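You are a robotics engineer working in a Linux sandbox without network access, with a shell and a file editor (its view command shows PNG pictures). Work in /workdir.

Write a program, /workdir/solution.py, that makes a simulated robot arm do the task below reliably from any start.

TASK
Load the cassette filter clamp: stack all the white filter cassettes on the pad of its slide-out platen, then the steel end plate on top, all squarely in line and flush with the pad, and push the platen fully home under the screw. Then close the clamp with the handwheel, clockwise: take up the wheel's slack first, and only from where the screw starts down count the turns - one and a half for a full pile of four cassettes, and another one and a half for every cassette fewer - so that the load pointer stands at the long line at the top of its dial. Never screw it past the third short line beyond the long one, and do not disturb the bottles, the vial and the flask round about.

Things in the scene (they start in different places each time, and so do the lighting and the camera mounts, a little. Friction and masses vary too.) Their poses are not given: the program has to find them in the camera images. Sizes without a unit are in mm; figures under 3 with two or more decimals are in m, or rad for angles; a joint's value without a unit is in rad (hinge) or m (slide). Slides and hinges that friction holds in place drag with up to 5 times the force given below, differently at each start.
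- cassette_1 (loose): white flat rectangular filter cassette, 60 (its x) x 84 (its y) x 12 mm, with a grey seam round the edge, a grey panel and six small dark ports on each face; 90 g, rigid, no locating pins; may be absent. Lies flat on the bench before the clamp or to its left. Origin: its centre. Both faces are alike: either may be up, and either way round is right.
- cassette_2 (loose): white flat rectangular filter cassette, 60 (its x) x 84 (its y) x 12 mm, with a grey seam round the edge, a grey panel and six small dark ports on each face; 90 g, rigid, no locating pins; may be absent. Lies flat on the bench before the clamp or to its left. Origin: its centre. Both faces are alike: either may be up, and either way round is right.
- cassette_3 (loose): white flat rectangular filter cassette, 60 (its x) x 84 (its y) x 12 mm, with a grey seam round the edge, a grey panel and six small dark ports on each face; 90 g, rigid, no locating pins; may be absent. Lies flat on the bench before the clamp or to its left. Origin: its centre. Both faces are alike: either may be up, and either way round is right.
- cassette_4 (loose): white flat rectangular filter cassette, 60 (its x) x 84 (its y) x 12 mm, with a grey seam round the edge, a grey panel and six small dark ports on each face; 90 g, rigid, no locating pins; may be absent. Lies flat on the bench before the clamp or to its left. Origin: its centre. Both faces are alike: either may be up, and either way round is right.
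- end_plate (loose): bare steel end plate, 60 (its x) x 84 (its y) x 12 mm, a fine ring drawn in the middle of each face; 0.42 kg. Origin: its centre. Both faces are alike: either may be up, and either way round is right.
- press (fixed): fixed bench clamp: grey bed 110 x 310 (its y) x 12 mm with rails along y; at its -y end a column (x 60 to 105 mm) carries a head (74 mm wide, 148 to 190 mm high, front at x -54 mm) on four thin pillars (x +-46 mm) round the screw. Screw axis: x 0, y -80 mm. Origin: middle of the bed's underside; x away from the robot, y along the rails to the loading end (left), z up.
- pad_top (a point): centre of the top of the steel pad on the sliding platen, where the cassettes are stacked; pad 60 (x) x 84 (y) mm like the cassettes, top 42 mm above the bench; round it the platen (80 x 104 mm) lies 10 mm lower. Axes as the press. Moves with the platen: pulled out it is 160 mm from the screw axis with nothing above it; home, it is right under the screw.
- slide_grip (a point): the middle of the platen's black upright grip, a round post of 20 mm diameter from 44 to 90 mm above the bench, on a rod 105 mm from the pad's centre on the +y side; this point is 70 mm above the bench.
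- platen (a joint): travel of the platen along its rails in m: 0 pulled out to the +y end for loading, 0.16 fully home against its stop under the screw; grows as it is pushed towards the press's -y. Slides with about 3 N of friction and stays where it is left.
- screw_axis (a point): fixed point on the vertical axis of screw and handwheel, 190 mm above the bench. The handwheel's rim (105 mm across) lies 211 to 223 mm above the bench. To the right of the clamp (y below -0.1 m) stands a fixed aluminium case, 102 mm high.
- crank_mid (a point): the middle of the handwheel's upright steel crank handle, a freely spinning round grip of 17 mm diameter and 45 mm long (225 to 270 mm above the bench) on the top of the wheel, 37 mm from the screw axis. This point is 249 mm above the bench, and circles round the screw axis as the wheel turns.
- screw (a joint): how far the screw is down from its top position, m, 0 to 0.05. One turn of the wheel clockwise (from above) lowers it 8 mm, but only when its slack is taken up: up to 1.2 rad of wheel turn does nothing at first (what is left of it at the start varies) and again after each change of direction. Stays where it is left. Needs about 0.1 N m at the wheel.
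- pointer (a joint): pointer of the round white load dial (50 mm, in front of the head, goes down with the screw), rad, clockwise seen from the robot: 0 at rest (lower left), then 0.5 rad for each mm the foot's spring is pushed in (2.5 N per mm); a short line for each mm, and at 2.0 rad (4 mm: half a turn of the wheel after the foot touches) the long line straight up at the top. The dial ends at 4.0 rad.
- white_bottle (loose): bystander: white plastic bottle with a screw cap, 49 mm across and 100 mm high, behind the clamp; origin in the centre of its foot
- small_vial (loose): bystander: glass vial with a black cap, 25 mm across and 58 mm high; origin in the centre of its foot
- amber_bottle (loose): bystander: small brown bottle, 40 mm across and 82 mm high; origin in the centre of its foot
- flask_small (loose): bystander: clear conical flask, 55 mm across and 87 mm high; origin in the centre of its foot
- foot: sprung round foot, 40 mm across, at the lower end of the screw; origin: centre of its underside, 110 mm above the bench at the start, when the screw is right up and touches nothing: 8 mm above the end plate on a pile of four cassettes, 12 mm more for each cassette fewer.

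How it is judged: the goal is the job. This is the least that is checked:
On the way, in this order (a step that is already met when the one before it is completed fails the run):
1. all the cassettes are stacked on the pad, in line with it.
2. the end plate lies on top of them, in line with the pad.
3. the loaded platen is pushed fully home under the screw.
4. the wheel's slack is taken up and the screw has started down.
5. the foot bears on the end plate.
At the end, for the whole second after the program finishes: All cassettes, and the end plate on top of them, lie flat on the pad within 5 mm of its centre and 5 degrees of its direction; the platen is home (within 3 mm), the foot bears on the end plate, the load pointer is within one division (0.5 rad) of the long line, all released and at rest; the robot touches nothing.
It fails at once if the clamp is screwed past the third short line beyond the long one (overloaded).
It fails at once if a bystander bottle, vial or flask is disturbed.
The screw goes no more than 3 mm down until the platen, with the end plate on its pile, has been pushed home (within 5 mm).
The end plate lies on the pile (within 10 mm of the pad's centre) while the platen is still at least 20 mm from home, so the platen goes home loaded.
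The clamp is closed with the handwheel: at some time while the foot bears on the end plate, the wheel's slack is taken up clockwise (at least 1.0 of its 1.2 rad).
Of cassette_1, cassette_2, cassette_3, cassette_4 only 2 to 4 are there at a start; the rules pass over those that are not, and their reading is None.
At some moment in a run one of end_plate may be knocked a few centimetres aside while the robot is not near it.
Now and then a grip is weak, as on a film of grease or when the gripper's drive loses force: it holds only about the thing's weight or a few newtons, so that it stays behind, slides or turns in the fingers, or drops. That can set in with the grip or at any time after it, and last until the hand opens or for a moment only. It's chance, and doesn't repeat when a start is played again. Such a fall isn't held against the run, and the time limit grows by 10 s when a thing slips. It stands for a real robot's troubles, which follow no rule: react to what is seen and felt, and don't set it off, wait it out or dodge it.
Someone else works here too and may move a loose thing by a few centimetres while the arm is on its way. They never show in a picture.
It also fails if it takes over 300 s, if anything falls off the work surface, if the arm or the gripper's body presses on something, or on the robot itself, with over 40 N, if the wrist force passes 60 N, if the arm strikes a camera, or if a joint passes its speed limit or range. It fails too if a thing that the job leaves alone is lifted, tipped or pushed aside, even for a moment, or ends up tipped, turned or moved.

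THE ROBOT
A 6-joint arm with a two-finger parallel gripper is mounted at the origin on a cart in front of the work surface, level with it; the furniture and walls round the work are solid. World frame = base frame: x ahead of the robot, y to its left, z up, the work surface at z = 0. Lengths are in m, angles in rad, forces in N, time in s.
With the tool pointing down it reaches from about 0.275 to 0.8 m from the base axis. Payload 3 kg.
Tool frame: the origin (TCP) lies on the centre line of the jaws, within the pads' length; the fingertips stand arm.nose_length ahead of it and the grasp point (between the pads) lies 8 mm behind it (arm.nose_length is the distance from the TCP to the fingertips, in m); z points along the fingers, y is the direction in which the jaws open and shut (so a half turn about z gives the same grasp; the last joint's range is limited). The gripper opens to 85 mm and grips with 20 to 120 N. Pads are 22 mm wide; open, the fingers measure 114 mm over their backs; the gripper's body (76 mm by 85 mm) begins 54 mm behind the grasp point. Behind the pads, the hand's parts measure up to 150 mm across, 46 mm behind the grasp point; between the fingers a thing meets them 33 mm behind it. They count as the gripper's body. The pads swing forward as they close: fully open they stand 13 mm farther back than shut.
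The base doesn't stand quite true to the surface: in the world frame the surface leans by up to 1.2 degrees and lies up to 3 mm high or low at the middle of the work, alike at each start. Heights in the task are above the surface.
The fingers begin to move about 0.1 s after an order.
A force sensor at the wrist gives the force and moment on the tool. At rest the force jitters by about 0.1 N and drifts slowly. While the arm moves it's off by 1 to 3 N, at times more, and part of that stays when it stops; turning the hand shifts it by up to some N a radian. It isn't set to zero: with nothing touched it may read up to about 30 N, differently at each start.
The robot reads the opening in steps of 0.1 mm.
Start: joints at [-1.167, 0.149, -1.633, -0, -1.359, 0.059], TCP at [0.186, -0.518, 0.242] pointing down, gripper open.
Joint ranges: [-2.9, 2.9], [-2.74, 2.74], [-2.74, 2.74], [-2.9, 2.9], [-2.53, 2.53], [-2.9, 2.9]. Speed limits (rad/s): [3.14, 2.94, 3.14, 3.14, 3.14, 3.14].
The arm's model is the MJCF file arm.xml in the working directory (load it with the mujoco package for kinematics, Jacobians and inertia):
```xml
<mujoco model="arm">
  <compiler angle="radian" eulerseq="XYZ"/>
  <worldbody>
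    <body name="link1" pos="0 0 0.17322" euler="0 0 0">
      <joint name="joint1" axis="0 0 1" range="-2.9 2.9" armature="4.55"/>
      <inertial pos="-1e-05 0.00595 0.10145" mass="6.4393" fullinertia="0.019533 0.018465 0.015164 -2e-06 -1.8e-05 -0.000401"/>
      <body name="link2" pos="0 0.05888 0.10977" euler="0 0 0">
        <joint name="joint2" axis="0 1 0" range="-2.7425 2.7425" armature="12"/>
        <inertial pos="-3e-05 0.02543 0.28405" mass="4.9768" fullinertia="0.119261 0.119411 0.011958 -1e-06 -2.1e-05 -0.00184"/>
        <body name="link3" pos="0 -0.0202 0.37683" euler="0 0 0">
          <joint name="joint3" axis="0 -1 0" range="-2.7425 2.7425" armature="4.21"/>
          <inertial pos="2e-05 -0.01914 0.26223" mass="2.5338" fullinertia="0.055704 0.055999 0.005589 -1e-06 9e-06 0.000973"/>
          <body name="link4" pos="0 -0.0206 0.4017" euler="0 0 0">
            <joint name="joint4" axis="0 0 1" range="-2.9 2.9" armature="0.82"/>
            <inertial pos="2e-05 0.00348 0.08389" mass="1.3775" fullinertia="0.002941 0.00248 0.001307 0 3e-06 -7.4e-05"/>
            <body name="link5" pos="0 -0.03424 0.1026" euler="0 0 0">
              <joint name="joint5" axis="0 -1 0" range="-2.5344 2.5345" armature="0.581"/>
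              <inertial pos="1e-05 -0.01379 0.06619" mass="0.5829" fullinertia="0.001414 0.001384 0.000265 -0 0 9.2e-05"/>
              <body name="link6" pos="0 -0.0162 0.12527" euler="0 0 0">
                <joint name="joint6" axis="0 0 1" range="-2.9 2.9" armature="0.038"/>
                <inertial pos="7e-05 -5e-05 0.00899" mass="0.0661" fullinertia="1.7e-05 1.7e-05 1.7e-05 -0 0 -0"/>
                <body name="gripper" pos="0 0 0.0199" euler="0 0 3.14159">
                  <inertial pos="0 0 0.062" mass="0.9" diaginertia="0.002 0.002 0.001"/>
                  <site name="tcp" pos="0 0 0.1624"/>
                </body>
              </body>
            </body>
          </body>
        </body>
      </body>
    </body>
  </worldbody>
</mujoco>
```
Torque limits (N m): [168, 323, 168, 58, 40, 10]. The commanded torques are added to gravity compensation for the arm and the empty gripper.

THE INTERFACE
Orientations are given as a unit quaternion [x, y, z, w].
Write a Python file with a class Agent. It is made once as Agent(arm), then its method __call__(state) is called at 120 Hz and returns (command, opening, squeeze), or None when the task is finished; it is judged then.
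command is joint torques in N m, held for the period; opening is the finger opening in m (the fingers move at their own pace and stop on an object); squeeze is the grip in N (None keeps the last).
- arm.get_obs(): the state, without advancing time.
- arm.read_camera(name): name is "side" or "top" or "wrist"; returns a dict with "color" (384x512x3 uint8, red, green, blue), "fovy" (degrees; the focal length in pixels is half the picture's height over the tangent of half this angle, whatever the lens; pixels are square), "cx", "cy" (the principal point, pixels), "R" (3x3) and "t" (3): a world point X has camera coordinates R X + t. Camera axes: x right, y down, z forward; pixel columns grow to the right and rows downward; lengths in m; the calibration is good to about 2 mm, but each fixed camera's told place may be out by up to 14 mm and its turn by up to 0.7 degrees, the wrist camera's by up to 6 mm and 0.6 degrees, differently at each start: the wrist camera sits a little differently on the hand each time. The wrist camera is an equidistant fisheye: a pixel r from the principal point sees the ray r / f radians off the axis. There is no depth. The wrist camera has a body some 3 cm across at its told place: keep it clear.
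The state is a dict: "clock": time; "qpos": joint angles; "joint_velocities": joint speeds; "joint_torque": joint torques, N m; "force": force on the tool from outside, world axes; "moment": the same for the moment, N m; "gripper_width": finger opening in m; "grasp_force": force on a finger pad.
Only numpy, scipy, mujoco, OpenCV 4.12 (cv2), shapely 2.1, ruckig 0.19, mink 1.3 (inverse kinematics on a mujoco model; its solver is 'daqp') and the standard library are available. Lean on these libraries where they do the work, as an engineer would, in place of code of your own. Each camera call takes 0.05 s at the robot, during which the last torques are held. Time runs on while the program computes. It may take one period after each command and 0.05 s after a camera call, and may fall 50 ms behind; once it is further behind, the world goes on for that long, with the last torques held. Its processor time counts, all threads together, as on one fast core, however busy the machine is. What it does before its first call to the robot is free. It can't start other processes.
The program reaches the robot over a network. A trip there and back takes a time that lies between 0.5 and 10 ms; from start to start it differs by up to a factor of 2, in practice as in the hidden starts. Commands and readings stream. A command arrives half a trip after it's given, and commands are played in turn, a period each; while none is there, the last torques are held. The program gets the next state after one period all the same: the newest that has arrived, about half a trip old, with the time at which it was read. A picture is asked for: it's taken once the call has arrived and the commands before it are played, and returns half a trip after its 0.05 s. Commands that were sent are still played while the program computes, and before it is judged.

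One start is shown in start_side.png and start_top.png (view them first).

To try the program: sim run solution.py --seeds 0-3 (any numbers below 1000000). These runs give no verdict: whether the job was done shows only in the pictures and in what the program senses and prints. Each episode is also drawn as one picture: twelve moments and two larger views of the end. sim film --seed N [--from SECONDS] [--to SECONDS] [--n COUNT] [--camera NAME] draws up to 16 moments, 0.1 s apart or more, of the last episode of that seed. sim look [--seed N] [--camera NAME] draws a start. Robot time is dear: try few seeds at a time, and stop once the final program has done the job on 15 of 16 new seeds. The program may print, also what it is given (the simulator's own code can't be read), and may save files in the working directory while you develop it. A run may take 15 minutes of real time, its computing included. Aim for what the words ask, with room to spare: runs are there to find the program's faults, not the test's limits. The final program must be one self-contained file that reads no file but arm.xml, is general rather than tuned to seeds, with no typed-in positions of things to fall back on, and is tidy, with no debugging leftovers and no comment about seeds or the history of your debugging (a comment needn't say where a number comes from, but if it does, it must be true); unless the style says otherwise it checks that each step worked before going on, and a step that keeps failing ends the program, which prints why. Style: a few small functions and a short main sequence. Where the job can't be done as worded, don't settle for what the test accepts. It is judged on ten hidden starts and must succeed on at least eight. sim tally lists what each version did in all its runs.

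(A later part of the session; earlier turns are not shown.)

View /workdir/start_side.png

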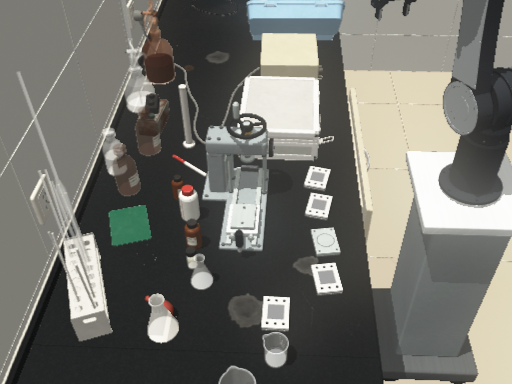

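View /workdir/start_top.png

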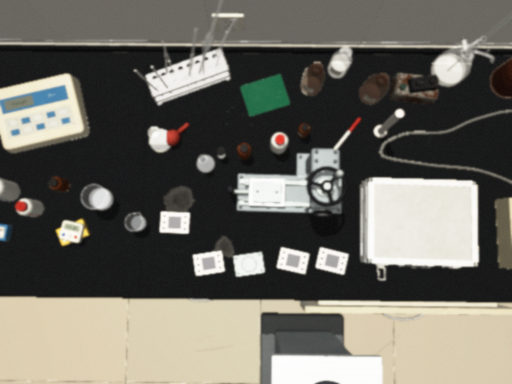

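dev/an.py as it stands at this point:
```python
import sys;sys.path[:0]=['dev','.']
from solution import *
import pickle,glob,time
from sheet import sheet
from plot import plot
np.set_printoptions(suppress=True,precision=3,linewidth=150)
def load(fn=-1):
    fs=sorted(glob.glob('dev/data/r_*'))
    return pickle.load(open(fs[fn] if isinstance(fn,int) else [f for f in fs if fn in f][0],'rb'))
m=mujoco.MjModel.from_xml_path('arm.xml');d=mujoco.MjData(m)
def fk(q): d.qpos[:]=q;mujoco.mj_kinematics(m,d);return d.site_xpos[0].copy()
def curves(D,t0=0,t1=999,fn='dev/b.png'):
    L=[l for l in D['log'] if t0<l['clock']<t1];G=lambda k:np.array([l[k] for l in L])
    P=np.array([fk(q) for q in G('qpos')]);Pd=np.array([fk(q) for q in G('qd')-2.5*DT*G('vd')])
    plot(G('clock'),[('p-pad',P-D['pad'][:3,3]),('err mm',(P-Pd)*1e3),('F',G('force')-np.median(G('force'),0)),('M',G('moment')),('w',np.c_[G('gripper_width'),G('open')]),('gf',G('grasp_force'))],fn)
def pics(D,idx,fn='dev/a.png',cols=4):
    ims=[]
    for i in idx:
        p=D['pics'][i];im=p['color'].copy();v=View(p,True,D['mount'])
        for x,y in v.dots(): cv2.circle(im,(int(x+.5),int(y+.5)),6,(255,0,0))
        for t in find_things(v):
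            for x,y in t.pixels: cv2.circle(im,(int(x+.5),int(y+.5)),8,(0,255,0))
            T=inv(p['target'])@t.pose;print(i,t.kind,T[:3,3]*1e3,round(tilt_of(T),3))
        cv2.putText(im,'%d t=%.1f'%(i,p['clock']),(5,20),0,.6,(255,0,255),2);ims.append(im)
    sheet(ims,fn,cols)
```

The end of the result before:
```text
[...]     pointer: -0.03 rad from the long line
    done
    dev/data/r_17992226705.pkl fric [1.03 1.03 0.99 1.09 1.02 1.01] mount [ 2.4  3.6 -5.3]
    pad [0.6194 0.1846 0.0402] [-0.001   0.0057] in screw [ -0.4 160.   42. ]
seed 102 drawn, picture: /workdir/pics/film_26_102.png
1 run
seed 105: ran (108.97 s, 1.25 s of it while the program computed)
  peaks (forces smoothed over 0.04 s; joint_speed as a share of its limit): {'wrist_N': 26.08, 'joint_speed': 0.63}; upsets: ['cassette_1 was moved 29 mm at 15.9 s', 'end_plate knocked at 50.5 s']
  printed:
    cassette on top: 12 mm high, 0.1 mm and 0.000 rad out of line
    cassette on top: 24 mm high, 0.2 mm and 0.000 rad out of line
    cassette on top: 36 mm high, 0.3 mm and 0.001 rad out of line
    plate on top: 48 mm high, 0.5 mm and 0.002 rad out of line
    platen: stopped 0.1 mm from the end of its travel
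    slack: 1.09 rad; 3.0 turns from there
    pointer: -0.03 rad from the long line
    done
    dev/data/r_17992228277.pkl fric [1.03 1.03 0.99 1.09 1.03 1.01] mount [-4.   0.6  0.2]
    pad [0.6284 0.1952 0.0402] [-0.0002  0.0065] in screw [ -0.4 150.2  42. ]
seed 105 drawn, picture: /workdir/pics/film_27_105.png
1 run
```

```bash
cd /workdir; python -c "
import sys;sys.path.insert(0,'dev')
from an import *
for f,top in [('226705',.078),('228277',.09)]:
    D=load(f)
    for p in D['pics'][7:]:
        T=inv(D['screw'])@p['target'];v=View(p,True,D['mount'])
        if .09<T[1,3]<.15 and T[2,3]>.2 and abs(T[0,3])<.05 and tilt_of(T)>.4:
            area=grid(.032,.012,.0004)+[0,.034,0];S=spot_strength(v,D['screw']@pose((0,0,top)),area,.003)
            print(f,round(p['clock']),[round(float(S[norm(area-h,axis=-1)<.003].max()),2) for h in DOTS['plate'][1::2]],[''.join('#' if plate_shows(v,D['screw']@pose((k*a*1e-3,k*b*1e-3,top))) else '.' for k in range(-8,9)) for a,b in((1,0),(0,1))])
"; sim run solution.py --seeds 200-207
```

```text
226705 73 [0.01, 0.0] ['.................', '..............###']
226705 74 [0.01, 0.0] ['.................', '..............###']
226705 121 [0.77, 0.75] ['....########.....', '...#########.....']
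226705 149 [0.79, 0.76] ['....########.....', '....########.....']
228277 84 [0.79, 0.7] ['....########.....', '....########.....']
228277 107 [0.73, 0.65] ['....########.....', '.....#######.....']
seed 200: ran (104.1 s, 1.27 s of it while the program computed)
  peaks (forces smoothed over 0.04 s; joint_speed as a share of its limit): {'wrist_N': 25.95, 'joint_speed': 0.63}
  printed:
    cassette on top: 12 mm high, 0.1 mm and 0.000 rad out of line
    cassette on top: 24 mm high, 0.3 mm and 0.000 rad out of line
    cassette on top: 36 mm high, 0.2 mm and 0.000 rad out of line
    cassette on top: 48 mm high, 0.2 mm and 0.000 rad out of line
    plate on top: 60 mm high, 0.0 mm and 0.001 rad out of line
    platen: stopped 0.1 mm from the end of its travel
    slack: 0.32 rad; 1.5 turns from there
    pointer: -0.02 rad from the long line
    done
seed 201: ran (109.19 s, 0.92 s of it while the program computed)
  peaks (forces smoothed over 0.04 s; joint_speed as a share of its limit): {'wrist_N': 26.09, 'joint_speed': 0.64}; upsets: ['end_plate knocked at 46.3 s']
  printed:
    cassette on top: 12 mm high, 0.2 mm and 0.000 rad out of line
    cassette on top: 24 mm high, 0.1 mm and 0.001 rad out of line
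    cassette on top: 36 mm high, 0.2 mm and 0.001 rad out of line
    plate on top: 48 mm high, 0.5 mm and 0.001 rad out of line
    platen: stopped 0.2 mm from the end of its travel
    slack: 1.19 rad; 3.0 turns from there
    pointer: -0.04 rad from the long line
    done
seed 202: ran (114.07 s, 1.0 s of it while the program computed)
  peaks (forces smoothed over 0.04 s; joint_speed as a share of its limit): {'wrist_N': 25.38, 'joint_speed': 0.65}; upsets: ['end_plate knocked at 22.6 s']
  printed:
    cassette on top: 12 mm high, 0.4 mm and 0.000 rad out of line
    cassette on top: 24 mm high, 0.2 mm and 0.002 rad out of line
    the cassette did not come up
    cassette on top: 36 mm high, 0.4 mm and 0.000 rad out of line
    plate on top: 48 mm high, 0.2 mm and 0.001 rad out of line
    platen: stopped 0.0 mm from the end of its travel
    slack: 1.12 rad; 3.0 turns from there
    pointer: -0.03 rad from the long line
    done
seed 203: ran (115.17 s, 1.05 s of it while the program computed)
  peaks (forces smoothed over 0.04 s; joint_speed as a share of its limit): {'wrist_N': 26.33, 'joint_speed': 0.63}; upsets: ['cassette_1 was moved 23 mm at 16.8 s', 'end_plate knocked at 27.3 s']
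  printed:
    the cassette did not come up
    cassette on top: 12 mm high, 0.1 mm and 0.002 rad out of line
    cassette on top: 24 mm high, 0.1 mm and 0.000 rad out of line
    cassette on top: 36 mm high, 0.3 mm and 0.001 rad out of line
    plate on top: 48 mm high, 0.3 mm and 0.002 rad out of line
    platen: stopped 0.0 mm from the end of its travel
    slack: 0.52 rad; 3.0 turns from there
    pointer: -0.02 rad from the long line
    done
seed 204: ran (185.1 s, 0.96 s of it while the program computed)
  peaks (forces smoothed over 0.04 s; joint_speed as a share of its limit): {'wrist_N': 27.04, 'joint_speed': 0.63}; upsets: ['end_plate knocked at 74.1 s']
  printed:
    cassette on top: 12 mm high, 0.0 mm and 0.000 rad out of line
    cassette on top: 24 mm high, 0.1 mm and 0.001 rad out of line
    the plate did not come up
    plate on top: 36 mm high, 0.2 mm and 0.003 rad out of line
    platen: stopped 0.4 mm from the end of its travel
    the end plate is out of line under the screw
    platen: stopped 0.7 mm from the end of its travel
    cassette on top: 24 mm high, 22.4 mm and 0.242 rad out of line
    cassette on top: 12 mm high, 4.0 mm and 0.066 rad out of line
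    cassette on top: 12 mm high, 0.4 mm and 0.000 rad out of line
    cassette on top: 24 mm high, 0.1 mm and 0.001 rad out of line
    plate on top: 36 mm high, 0.1 mm and 0.000 rad out of line
    platen: stopped 0.4 mm from the end of its travel
    slack: 0.58 rad; 4.5 turns from there
    pointer: -0.02 rad from the long line
    done
seed 205: ran (108.67 s, 0.81 s of it while the program computed)
  peaks (forces smoothed over 0.04 s; joint_speed as a share of its limit): {'wrist_N': 26.15, 'joint_speed': 0.63}; upsets: ['cassette_1 was moved 21 mm at 2.9 s', 'end_plate knocked at 51.8 s']
  printed:
    cassette on top: 12 mm high, 0.1 mm and 0.001 rad out of line
    cassette on top: 24 mm high, 0.3 mm and 0.000 rad out of line
    cassette on top: 36 mm high, 0.3 mm and 0.000 rad out of line
    plate on top: 48 mm high, 0.0 mm and 0.001 rad out of line
    platen: stopped 0.1 mm from the end of its travel
    slack: 0.66 rad; 3.0 turns from there
    pointer: -0.02 rad from the long line
    done
seed 206: ran (110.33 s, 0.93 s of it while the program computed)
  peaks (forces smoothed over 0.04 s; joint_speed as a share of its limit): {'wrist_N': 25.59, 'joint_speed': 0.63}; upsets: ['cassette_1 was moved 22 mm at 26.9 s', 'end_plate knocked at 60.4 s']
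  printed:
    cassette on top: 12 mm high, 0.2 mm and 0.001 rad out of line
    cassette on top: 24 mm high, 0.3 mm and 0.002 rad out of line
    cassette on top: 36 mm high, 0.5 mm and 0.003 rad out of line
    plate on top: 48 mm high, 0.0 mm and 0.002 rad out of line
    platen: stopped 0.1 mm from the end of its travel
    slack: 0.54 rad; 3.0 turns from there
    pointer: -0.03 rad from the long line
    done
seed 207: ran (101.14 s, 0.91 s of it while the program computed)
  peaks (forces smoothed over 0.04 s; joint_speed as a share of its limit): {'wrist_N': 25.22, 'joint_speed': 0.65}; upsets: ['cassette_1 was moved 16 mm at 3.3 s', 'end_plate knocked at 8.8 s']
  printed:
    cassette on top: 12 mm high, 0.0 mm and 0.000 rad out of line
    cassette on top: 24 mm high, 0.5 mm and 0.002 rad out of line
    plate on top: 36 mm high, 0.0 mm and 0.001 rad out of line
    platen: stopped 0.2 mm from the end of its travel
    slack: 0.53 rad; 4.5 turns from there
    pointer: -0.04 rad from the long line
    done
seed 200 drawn, picture: /workdir/pics/film_35_200.png
seed 201 drawn, picture: /workdir/pics/film_35_201.png
seed 202 drawn, picture: /workdir/pics/film_35_202.png
seed 203 drawn, picture: /workdir/pics/film_35_203.png
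seed 204 drawn, picture: /workdir/pics/film_35_204.png
seed 205 drawn, picture: /workdir/pics/film_35_205.png
seed 206 drawn, picture: /workdir/pics/film_35_206.png
seed 207 drawn, picture: /workdir/pics/film_35_207.png
8 run
```

```bash
cd /workdir; sim film --seed 204 --from 73 --to 145 --n 16 --camera wrist; sim run solution.py --seeds 208-215
```

View /workdir/pics/film_35_204.png

```text
picture: /workdir/pics/part_4_204.png
seed 208: ran (110.57 s, 0.95 s of it while the program computed)
  peaks (forces smoothed over 0.04 s; joint_speed as a share of its limit): {'wrist_N': 25.46, 'joint_speed': 0.63}; upsets: ['end_plate knocked at 46.6 s']
  printed:
    cassette on top: 12 mm high, 0.2 mm and 0.001 rad out of line
    cassette on top: 24 mm high, 0.2 mm and 0.002 rad out of line
    cassette on top: 36 mm high, 0.4 mm and 0.002 rad out of line
    the cassette did not come up
    cassette on top: 48 mm high, 0.3 mm and 0.000 rad out of line
    plate on top: 60 mm high, 0.2 mm and 0.002 rad out of line
    platen: stopped 0.7 mm from the end of its travel
    slack: 0.39 rad; 1.5 turns from there
    pointer: -0.03 rad from the long line
    done
seed 209: ran (108.11 s, 0.97 s of it while the program computed)
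  peaks (forces smoothed over 0.04 s; joint_speed as a share of its limit): {'wrist_N': 26.33, 'joint_speed': 0.63}
  printed:
    cassette on top: 12 mm high, 0.3 mm and 0.001 rad out of line
    cassette on top: 24 mm high, 0.1 mm and 0.001 rad out of line
    cassette on top: 36 mm high, 0.3 mm and 0.000 rad out of line
    plate on top: 48 mm high, 0.1 mm and 0.000 rad out of line
    platen: stopped 0.2 mm from the end of its travel
    slack: 0.58 rad; 3.0 turns from there
    pointer: -0.02 rad from the long line
    done
seed 210: ran (103.39 s, 0.93 s of it while the program computed)
  peaks (forces smoothed over 0.04 s; joint_speed as a share of its limit): {'wrist_N': 26.31, 'joint_speed': 0.65}; upsets: ['cassette_1 was moved 23 mm at 4.0 s', 'end_plate knocked at 22.4 s']
  printed:
    cassette on top: 12 mm high, 0.2 mm and 0.000 rad out of line
    cassette on top: 24 mm high, 0.1 mm and 0.001 rad out of line
    cassette on top: 36 mm high, 0.3 mm and 0.001 rad out of line
    cassette on top: 48 mm high, 0.3 mm and 0.001 rad out of line
    plate on top: 60 mm high, 0.2 mm and 0.001 rad out of line
    platen: stopped 0.2 mm from the end of its travel
    slack: 0.94 rad; 1.5 turns from there
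    pointer: -0.02 rad from the long line
    done
seed 211: ran (104.29 s, 0.85 s of it while the program computed)
  peaks (forces smoothed over 0.04 s; joint_speed as a share of its limit): {'wrist_N': 26.6, 'joint_speed': 0.65}; upsets: ['cassette_1 was moved 22 mm at 3.3 s', 'end_plate knocked at 21.6 s']
  printed:
    cassette on top: 12 mm high, 0.1 mm and 0.001 rad out of line
    cassette on top: 24 mm high, 0.1 mm and 0.001 rad out of line
    cassette on top: 36 mm high, 0.1 mm and 0.001 rad out of line
    cassette on top: 48 mm high, 0.2 mm and 0.001 rad out of line
    plate on top: 60 mm high, 0.2 mm and 0.000 rad out of line
    platen: stopped 0.0 mm from the end of its travel
    slack: 0.82 rad; 1.5 turns from there
    pointer: -0.03 rad from the long line
    done
seed 212: ran (103.89 s, 1.06 s of it while the program computed)
  peaks (forces smoothed over 0.04 s; joint_speed as a share of its limit): {'wrist_N': 25.73, 'joint_speed': 0.65}
  printed:
    cassette on top: 12 mm high, 0.3 mm and 0.003 rad out of line
    cassette on top: 24 mm high, 0.3 mm and 0.000 rad out of line
    cassette on top: 36 mm high, 0.2 mm and 0.001 rad out of line
    cassette on top: 48 mm high, 0.4 mm and 0.000 rad out of line
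    plate on top: 60 mm high, 0.3 mm and 0.001 rad out of line
    platen: stopped 0.0 mm from the end of its travel
    slack: 0.67 rad; 1.5 turns from there
    pointer: -0.01 rad from the long line
    done
seed 213: ran (103.52 s, 0.82 s of it while the program computed)
  peaks (forces smoothed over 0.04 s; joint_speed as a share of its limit): {'wrist_N': 26.16, 'joint_speed': 0.63}
  printed:
    cassette on top: 12 mm high, 0.1 mm and 0.000 rad out of line
    cassette on top: 24 mm high, 0.2 mm and 0.003 rad out of line
    plate on top: 36 mm high, 0.2 mm and 0.003 rad out of line
    platen: stopped 0.1 mm from the end of its travel
    slack: 1.18 rad; 4.5 turns from there
    pointer: -0.02 rad from the long line
    done
seed 214: ran (103.29 s, 0.88 s of it while the program computed)
  peaks (forces smoothed over 0.04 s; joint_speed as a share of its limit): {'wrist_N': 25.78, 'joint_speed': 0.66}; upsets: ['cassette_3 was moved 24 mm at 2.9 s', 'end_plate knocked at 23.5 s']
  printed:
    cassette on top: 12 mm high, 0.1 mm and 0.001 rad out of line
    cassette on top: 24 mm high, 0.3 mm and 0.001 rad out of line
    plate on top: 36 mm high, 0.2 mm and 0.000 rad out of line
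    platen: stopped 0.4 mm from the end of its travel
    slack: 0.84 rad; 4.5 turns from there
    pointer: -0.04 rad from the long line
    done
seed 215: ran (103.77 s, 0.88 s of it while the program computed)
  peaks (forces smoothed over 0.04 s; joint_speed as a share of its limit): {'wrist_N': 25.48, 'joint_speed': 0.65}; upsets: ['cassette_1 was moved 25 mm at 3.0 s', 'end_plate knocked at 44.0 s']
  printed:
    cassette on top: 12 mm high, 0.3 mm and 0.000 rad out of line
    cassette on top: 24 mm high, 0.1 mm and 0.001 rad out of line
    plate on top: 36 mm high, 0.3 mm and 0.001 rad out of line
    platen: stopped 0.3 mm from the end of its travel
    slack: 0.61 rad; 4.5 turns from there
    pointer: -0.02 rad from the long line
    done
seed 208 drawn, picture: /workdir/pics/film_43_208.png
seed 209 drawn, picture: /workdir/pics/film_43_209.png
seed 210 drawn, picture: /workdir/pics/film_43_210.png
seed 211 drawn, picture: /workdir/pics/film_43_211.png
seed 212 drawn, picture: /workdir/pics/film_43_212.png
seed 213 drawn, picture: /workdir/pics/film_43_213.png
seed 214 drawn, picture: /workdir/pics/film_43_214.png
seed 215 drawn, picture: /workdir/pics/film_43_215.png
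8 run
```

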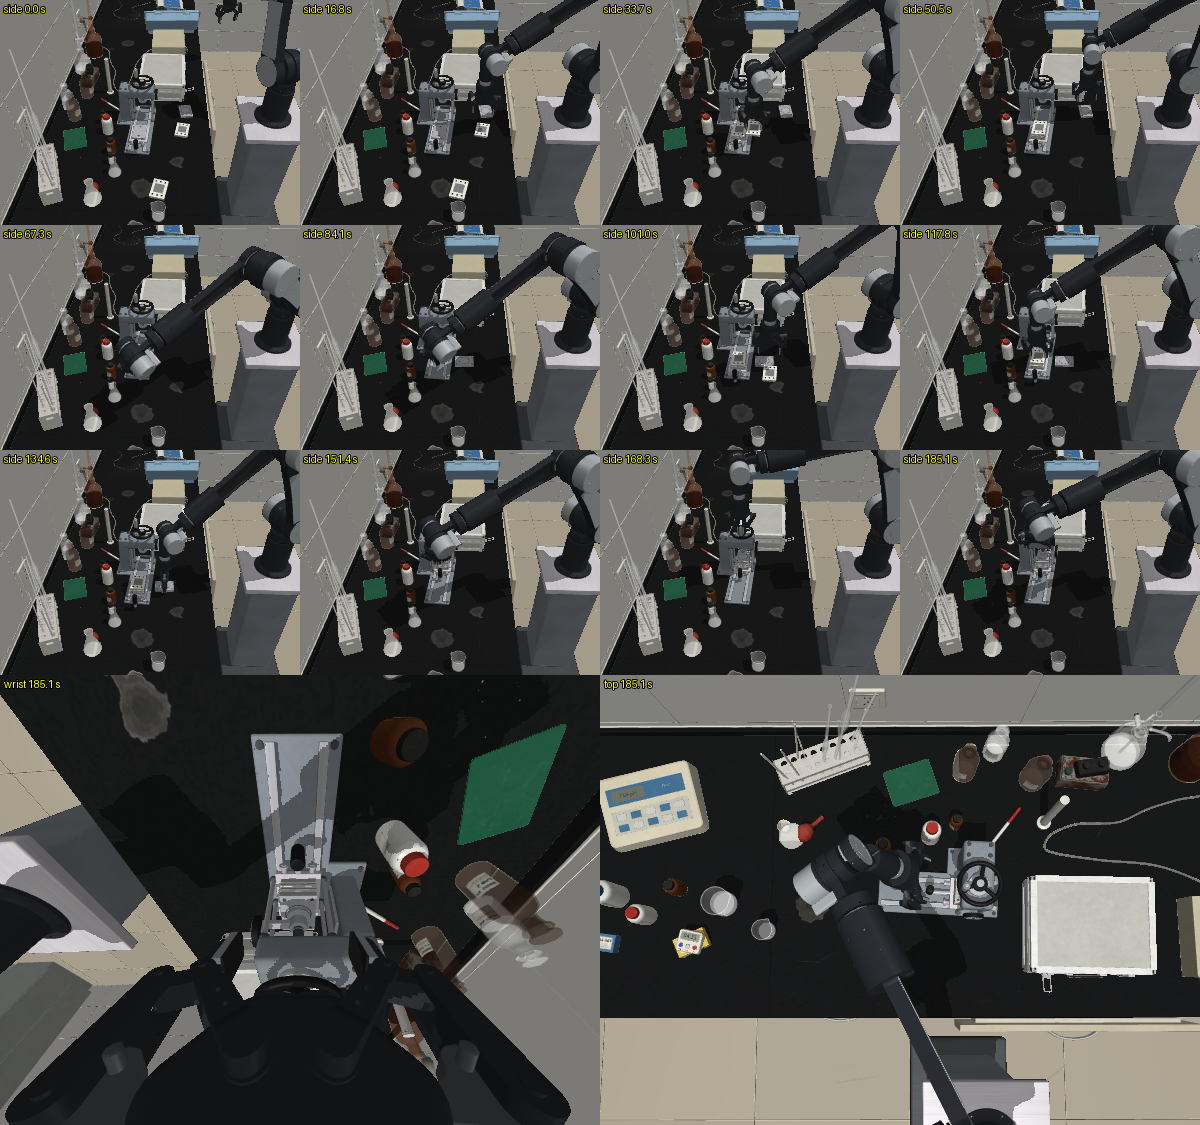

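```bash
cd /workdir; python -c "
import cv2,glob,numpy as np
ims=[cv2.imread(glob.glob('pics/film_*_%d.png'%s)[0])[780:1040,720:1100] for s in range(200,216)]
cv2.imwrite('dev/a.png',np.vstack([np.hstack(ims[i:i+4]) for i in range(0,16,4)]))"; sim tally solution.py | tail -25; wc -l solution.py; grep -niE "seed|debug|pickle|open\(" solution.py
```

View /workdir/dev/a.png

```text
versions 1-2: 2 runs
version 3, dev/run.py: 1 runs, on seeds 1; peak wrist force 43 N, highest fall 8 mm, largest shift of a thing to be left alone 0 mm
version 4, dev/run.py: 1 runs, on seeds 8; peak wrist force 26 N, highest fall 0 mm, largest shift of a thing to be left alone 0 mm
version 5, dev/run.py: 1 runs, on seeds 15; peak wrist force 26 N, highest fall 0 mm, largest shift of a thing to be left alone 0 mm
version 6, dev/run.py: 4 runs, on seeds 20-23; peak wrist force 26 N, highest fall 0 mm, largest shift of a thing to be left alone 0 mm
version 7, dev/run.py: 2 runs, on seeds 21-22; peak wrist force 18 N, highest fall 31 mm, largest shift of a thing to be left alone 0 mm
version 8, dev/run.py: 2 runs, on seeds 21-22; peak wrist force 13 N, highest fall 46 mm, largest shift of a thing to be left alone 0 mm
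version 9, dev/run.py: 2 runs, on seeds 3,6; peak wrist force 26 N, highest fall 0 mm, largest shift of a thing to be left alone 0 mm
version 10, dev/run.py: 1 runs, on seeds 11; peak wrist force 26 N, highest fall 0 mm, largest shift of a thing to be left alone 0 mm
version 11, solution.py: 8 runs, on seeds 100-107; peak wrist force 26 N, highest fall 0 mm, largest shift of a thing to be left alone 0 mm
version 12, dev/run.py: 1 runs, on seeds 105; peak wrist force 1 N, highest fall 0 mm, largest shift of a thing to be left alone 0 mm
version 13, dev/run.py: 2 runs, on seeds 102,105; peak wrist force 26 N, highest fall 0 mm, largest shift of a thing to be left alone 0 mm
version 14, solution.py as it stands: 16 runs, on seeds 200-215; peak wrist force 27 N, highest fall 4 mm, largest shift of a thing to be left alone 0 mm
902 solution.py
```

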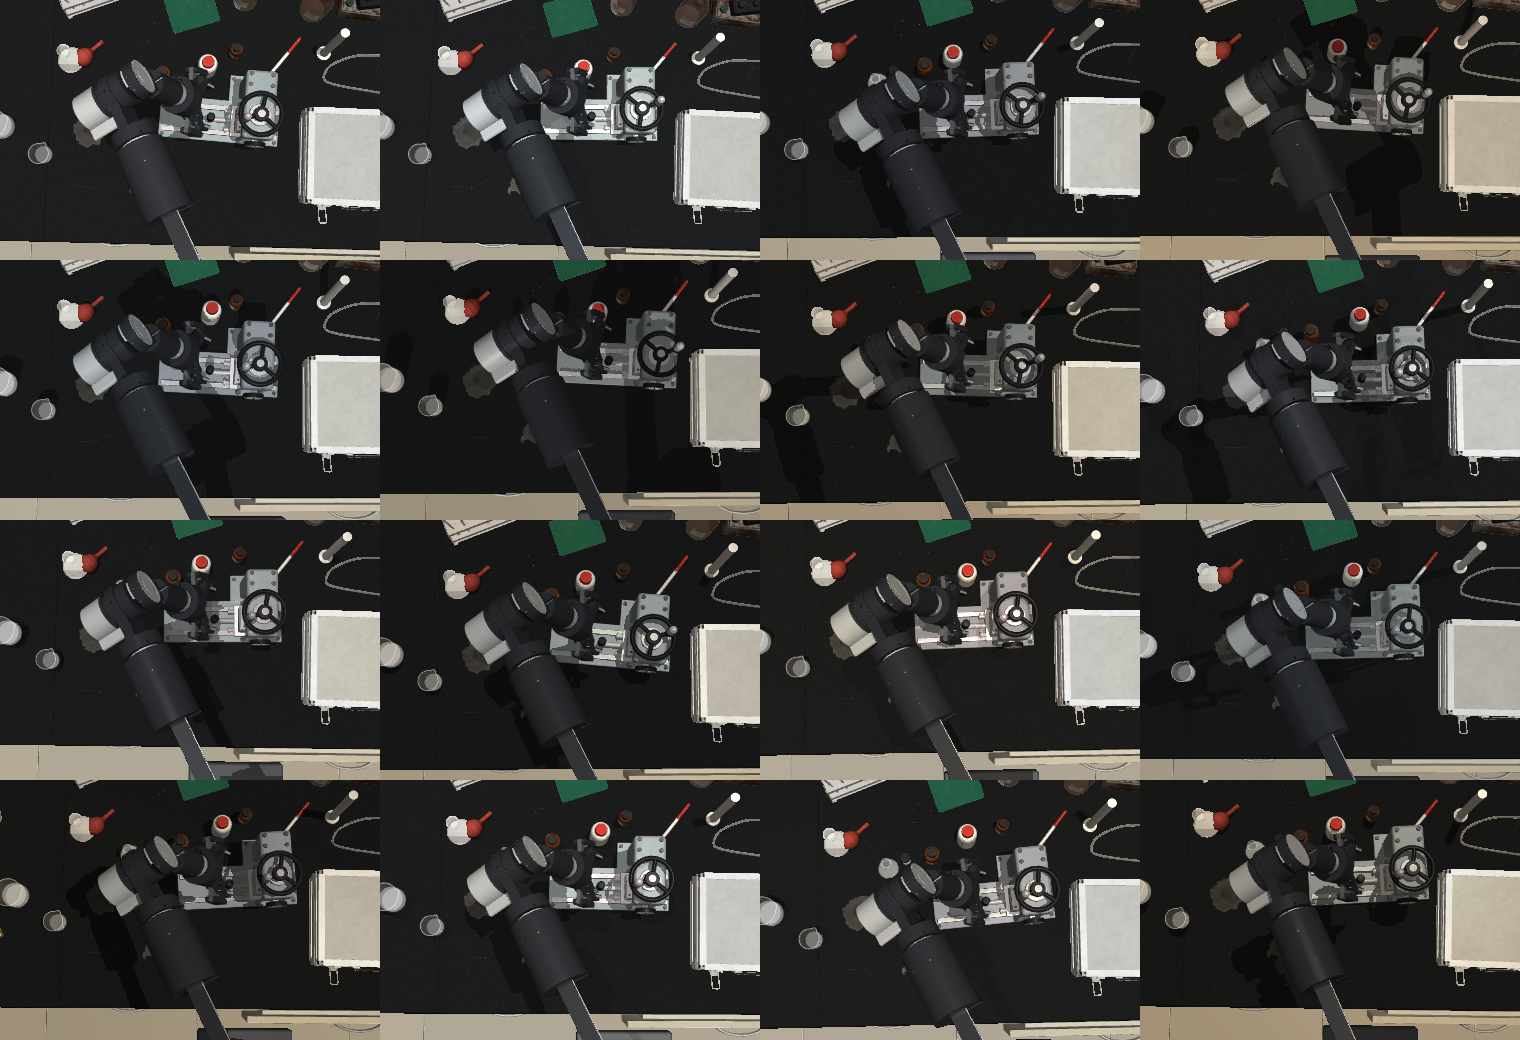

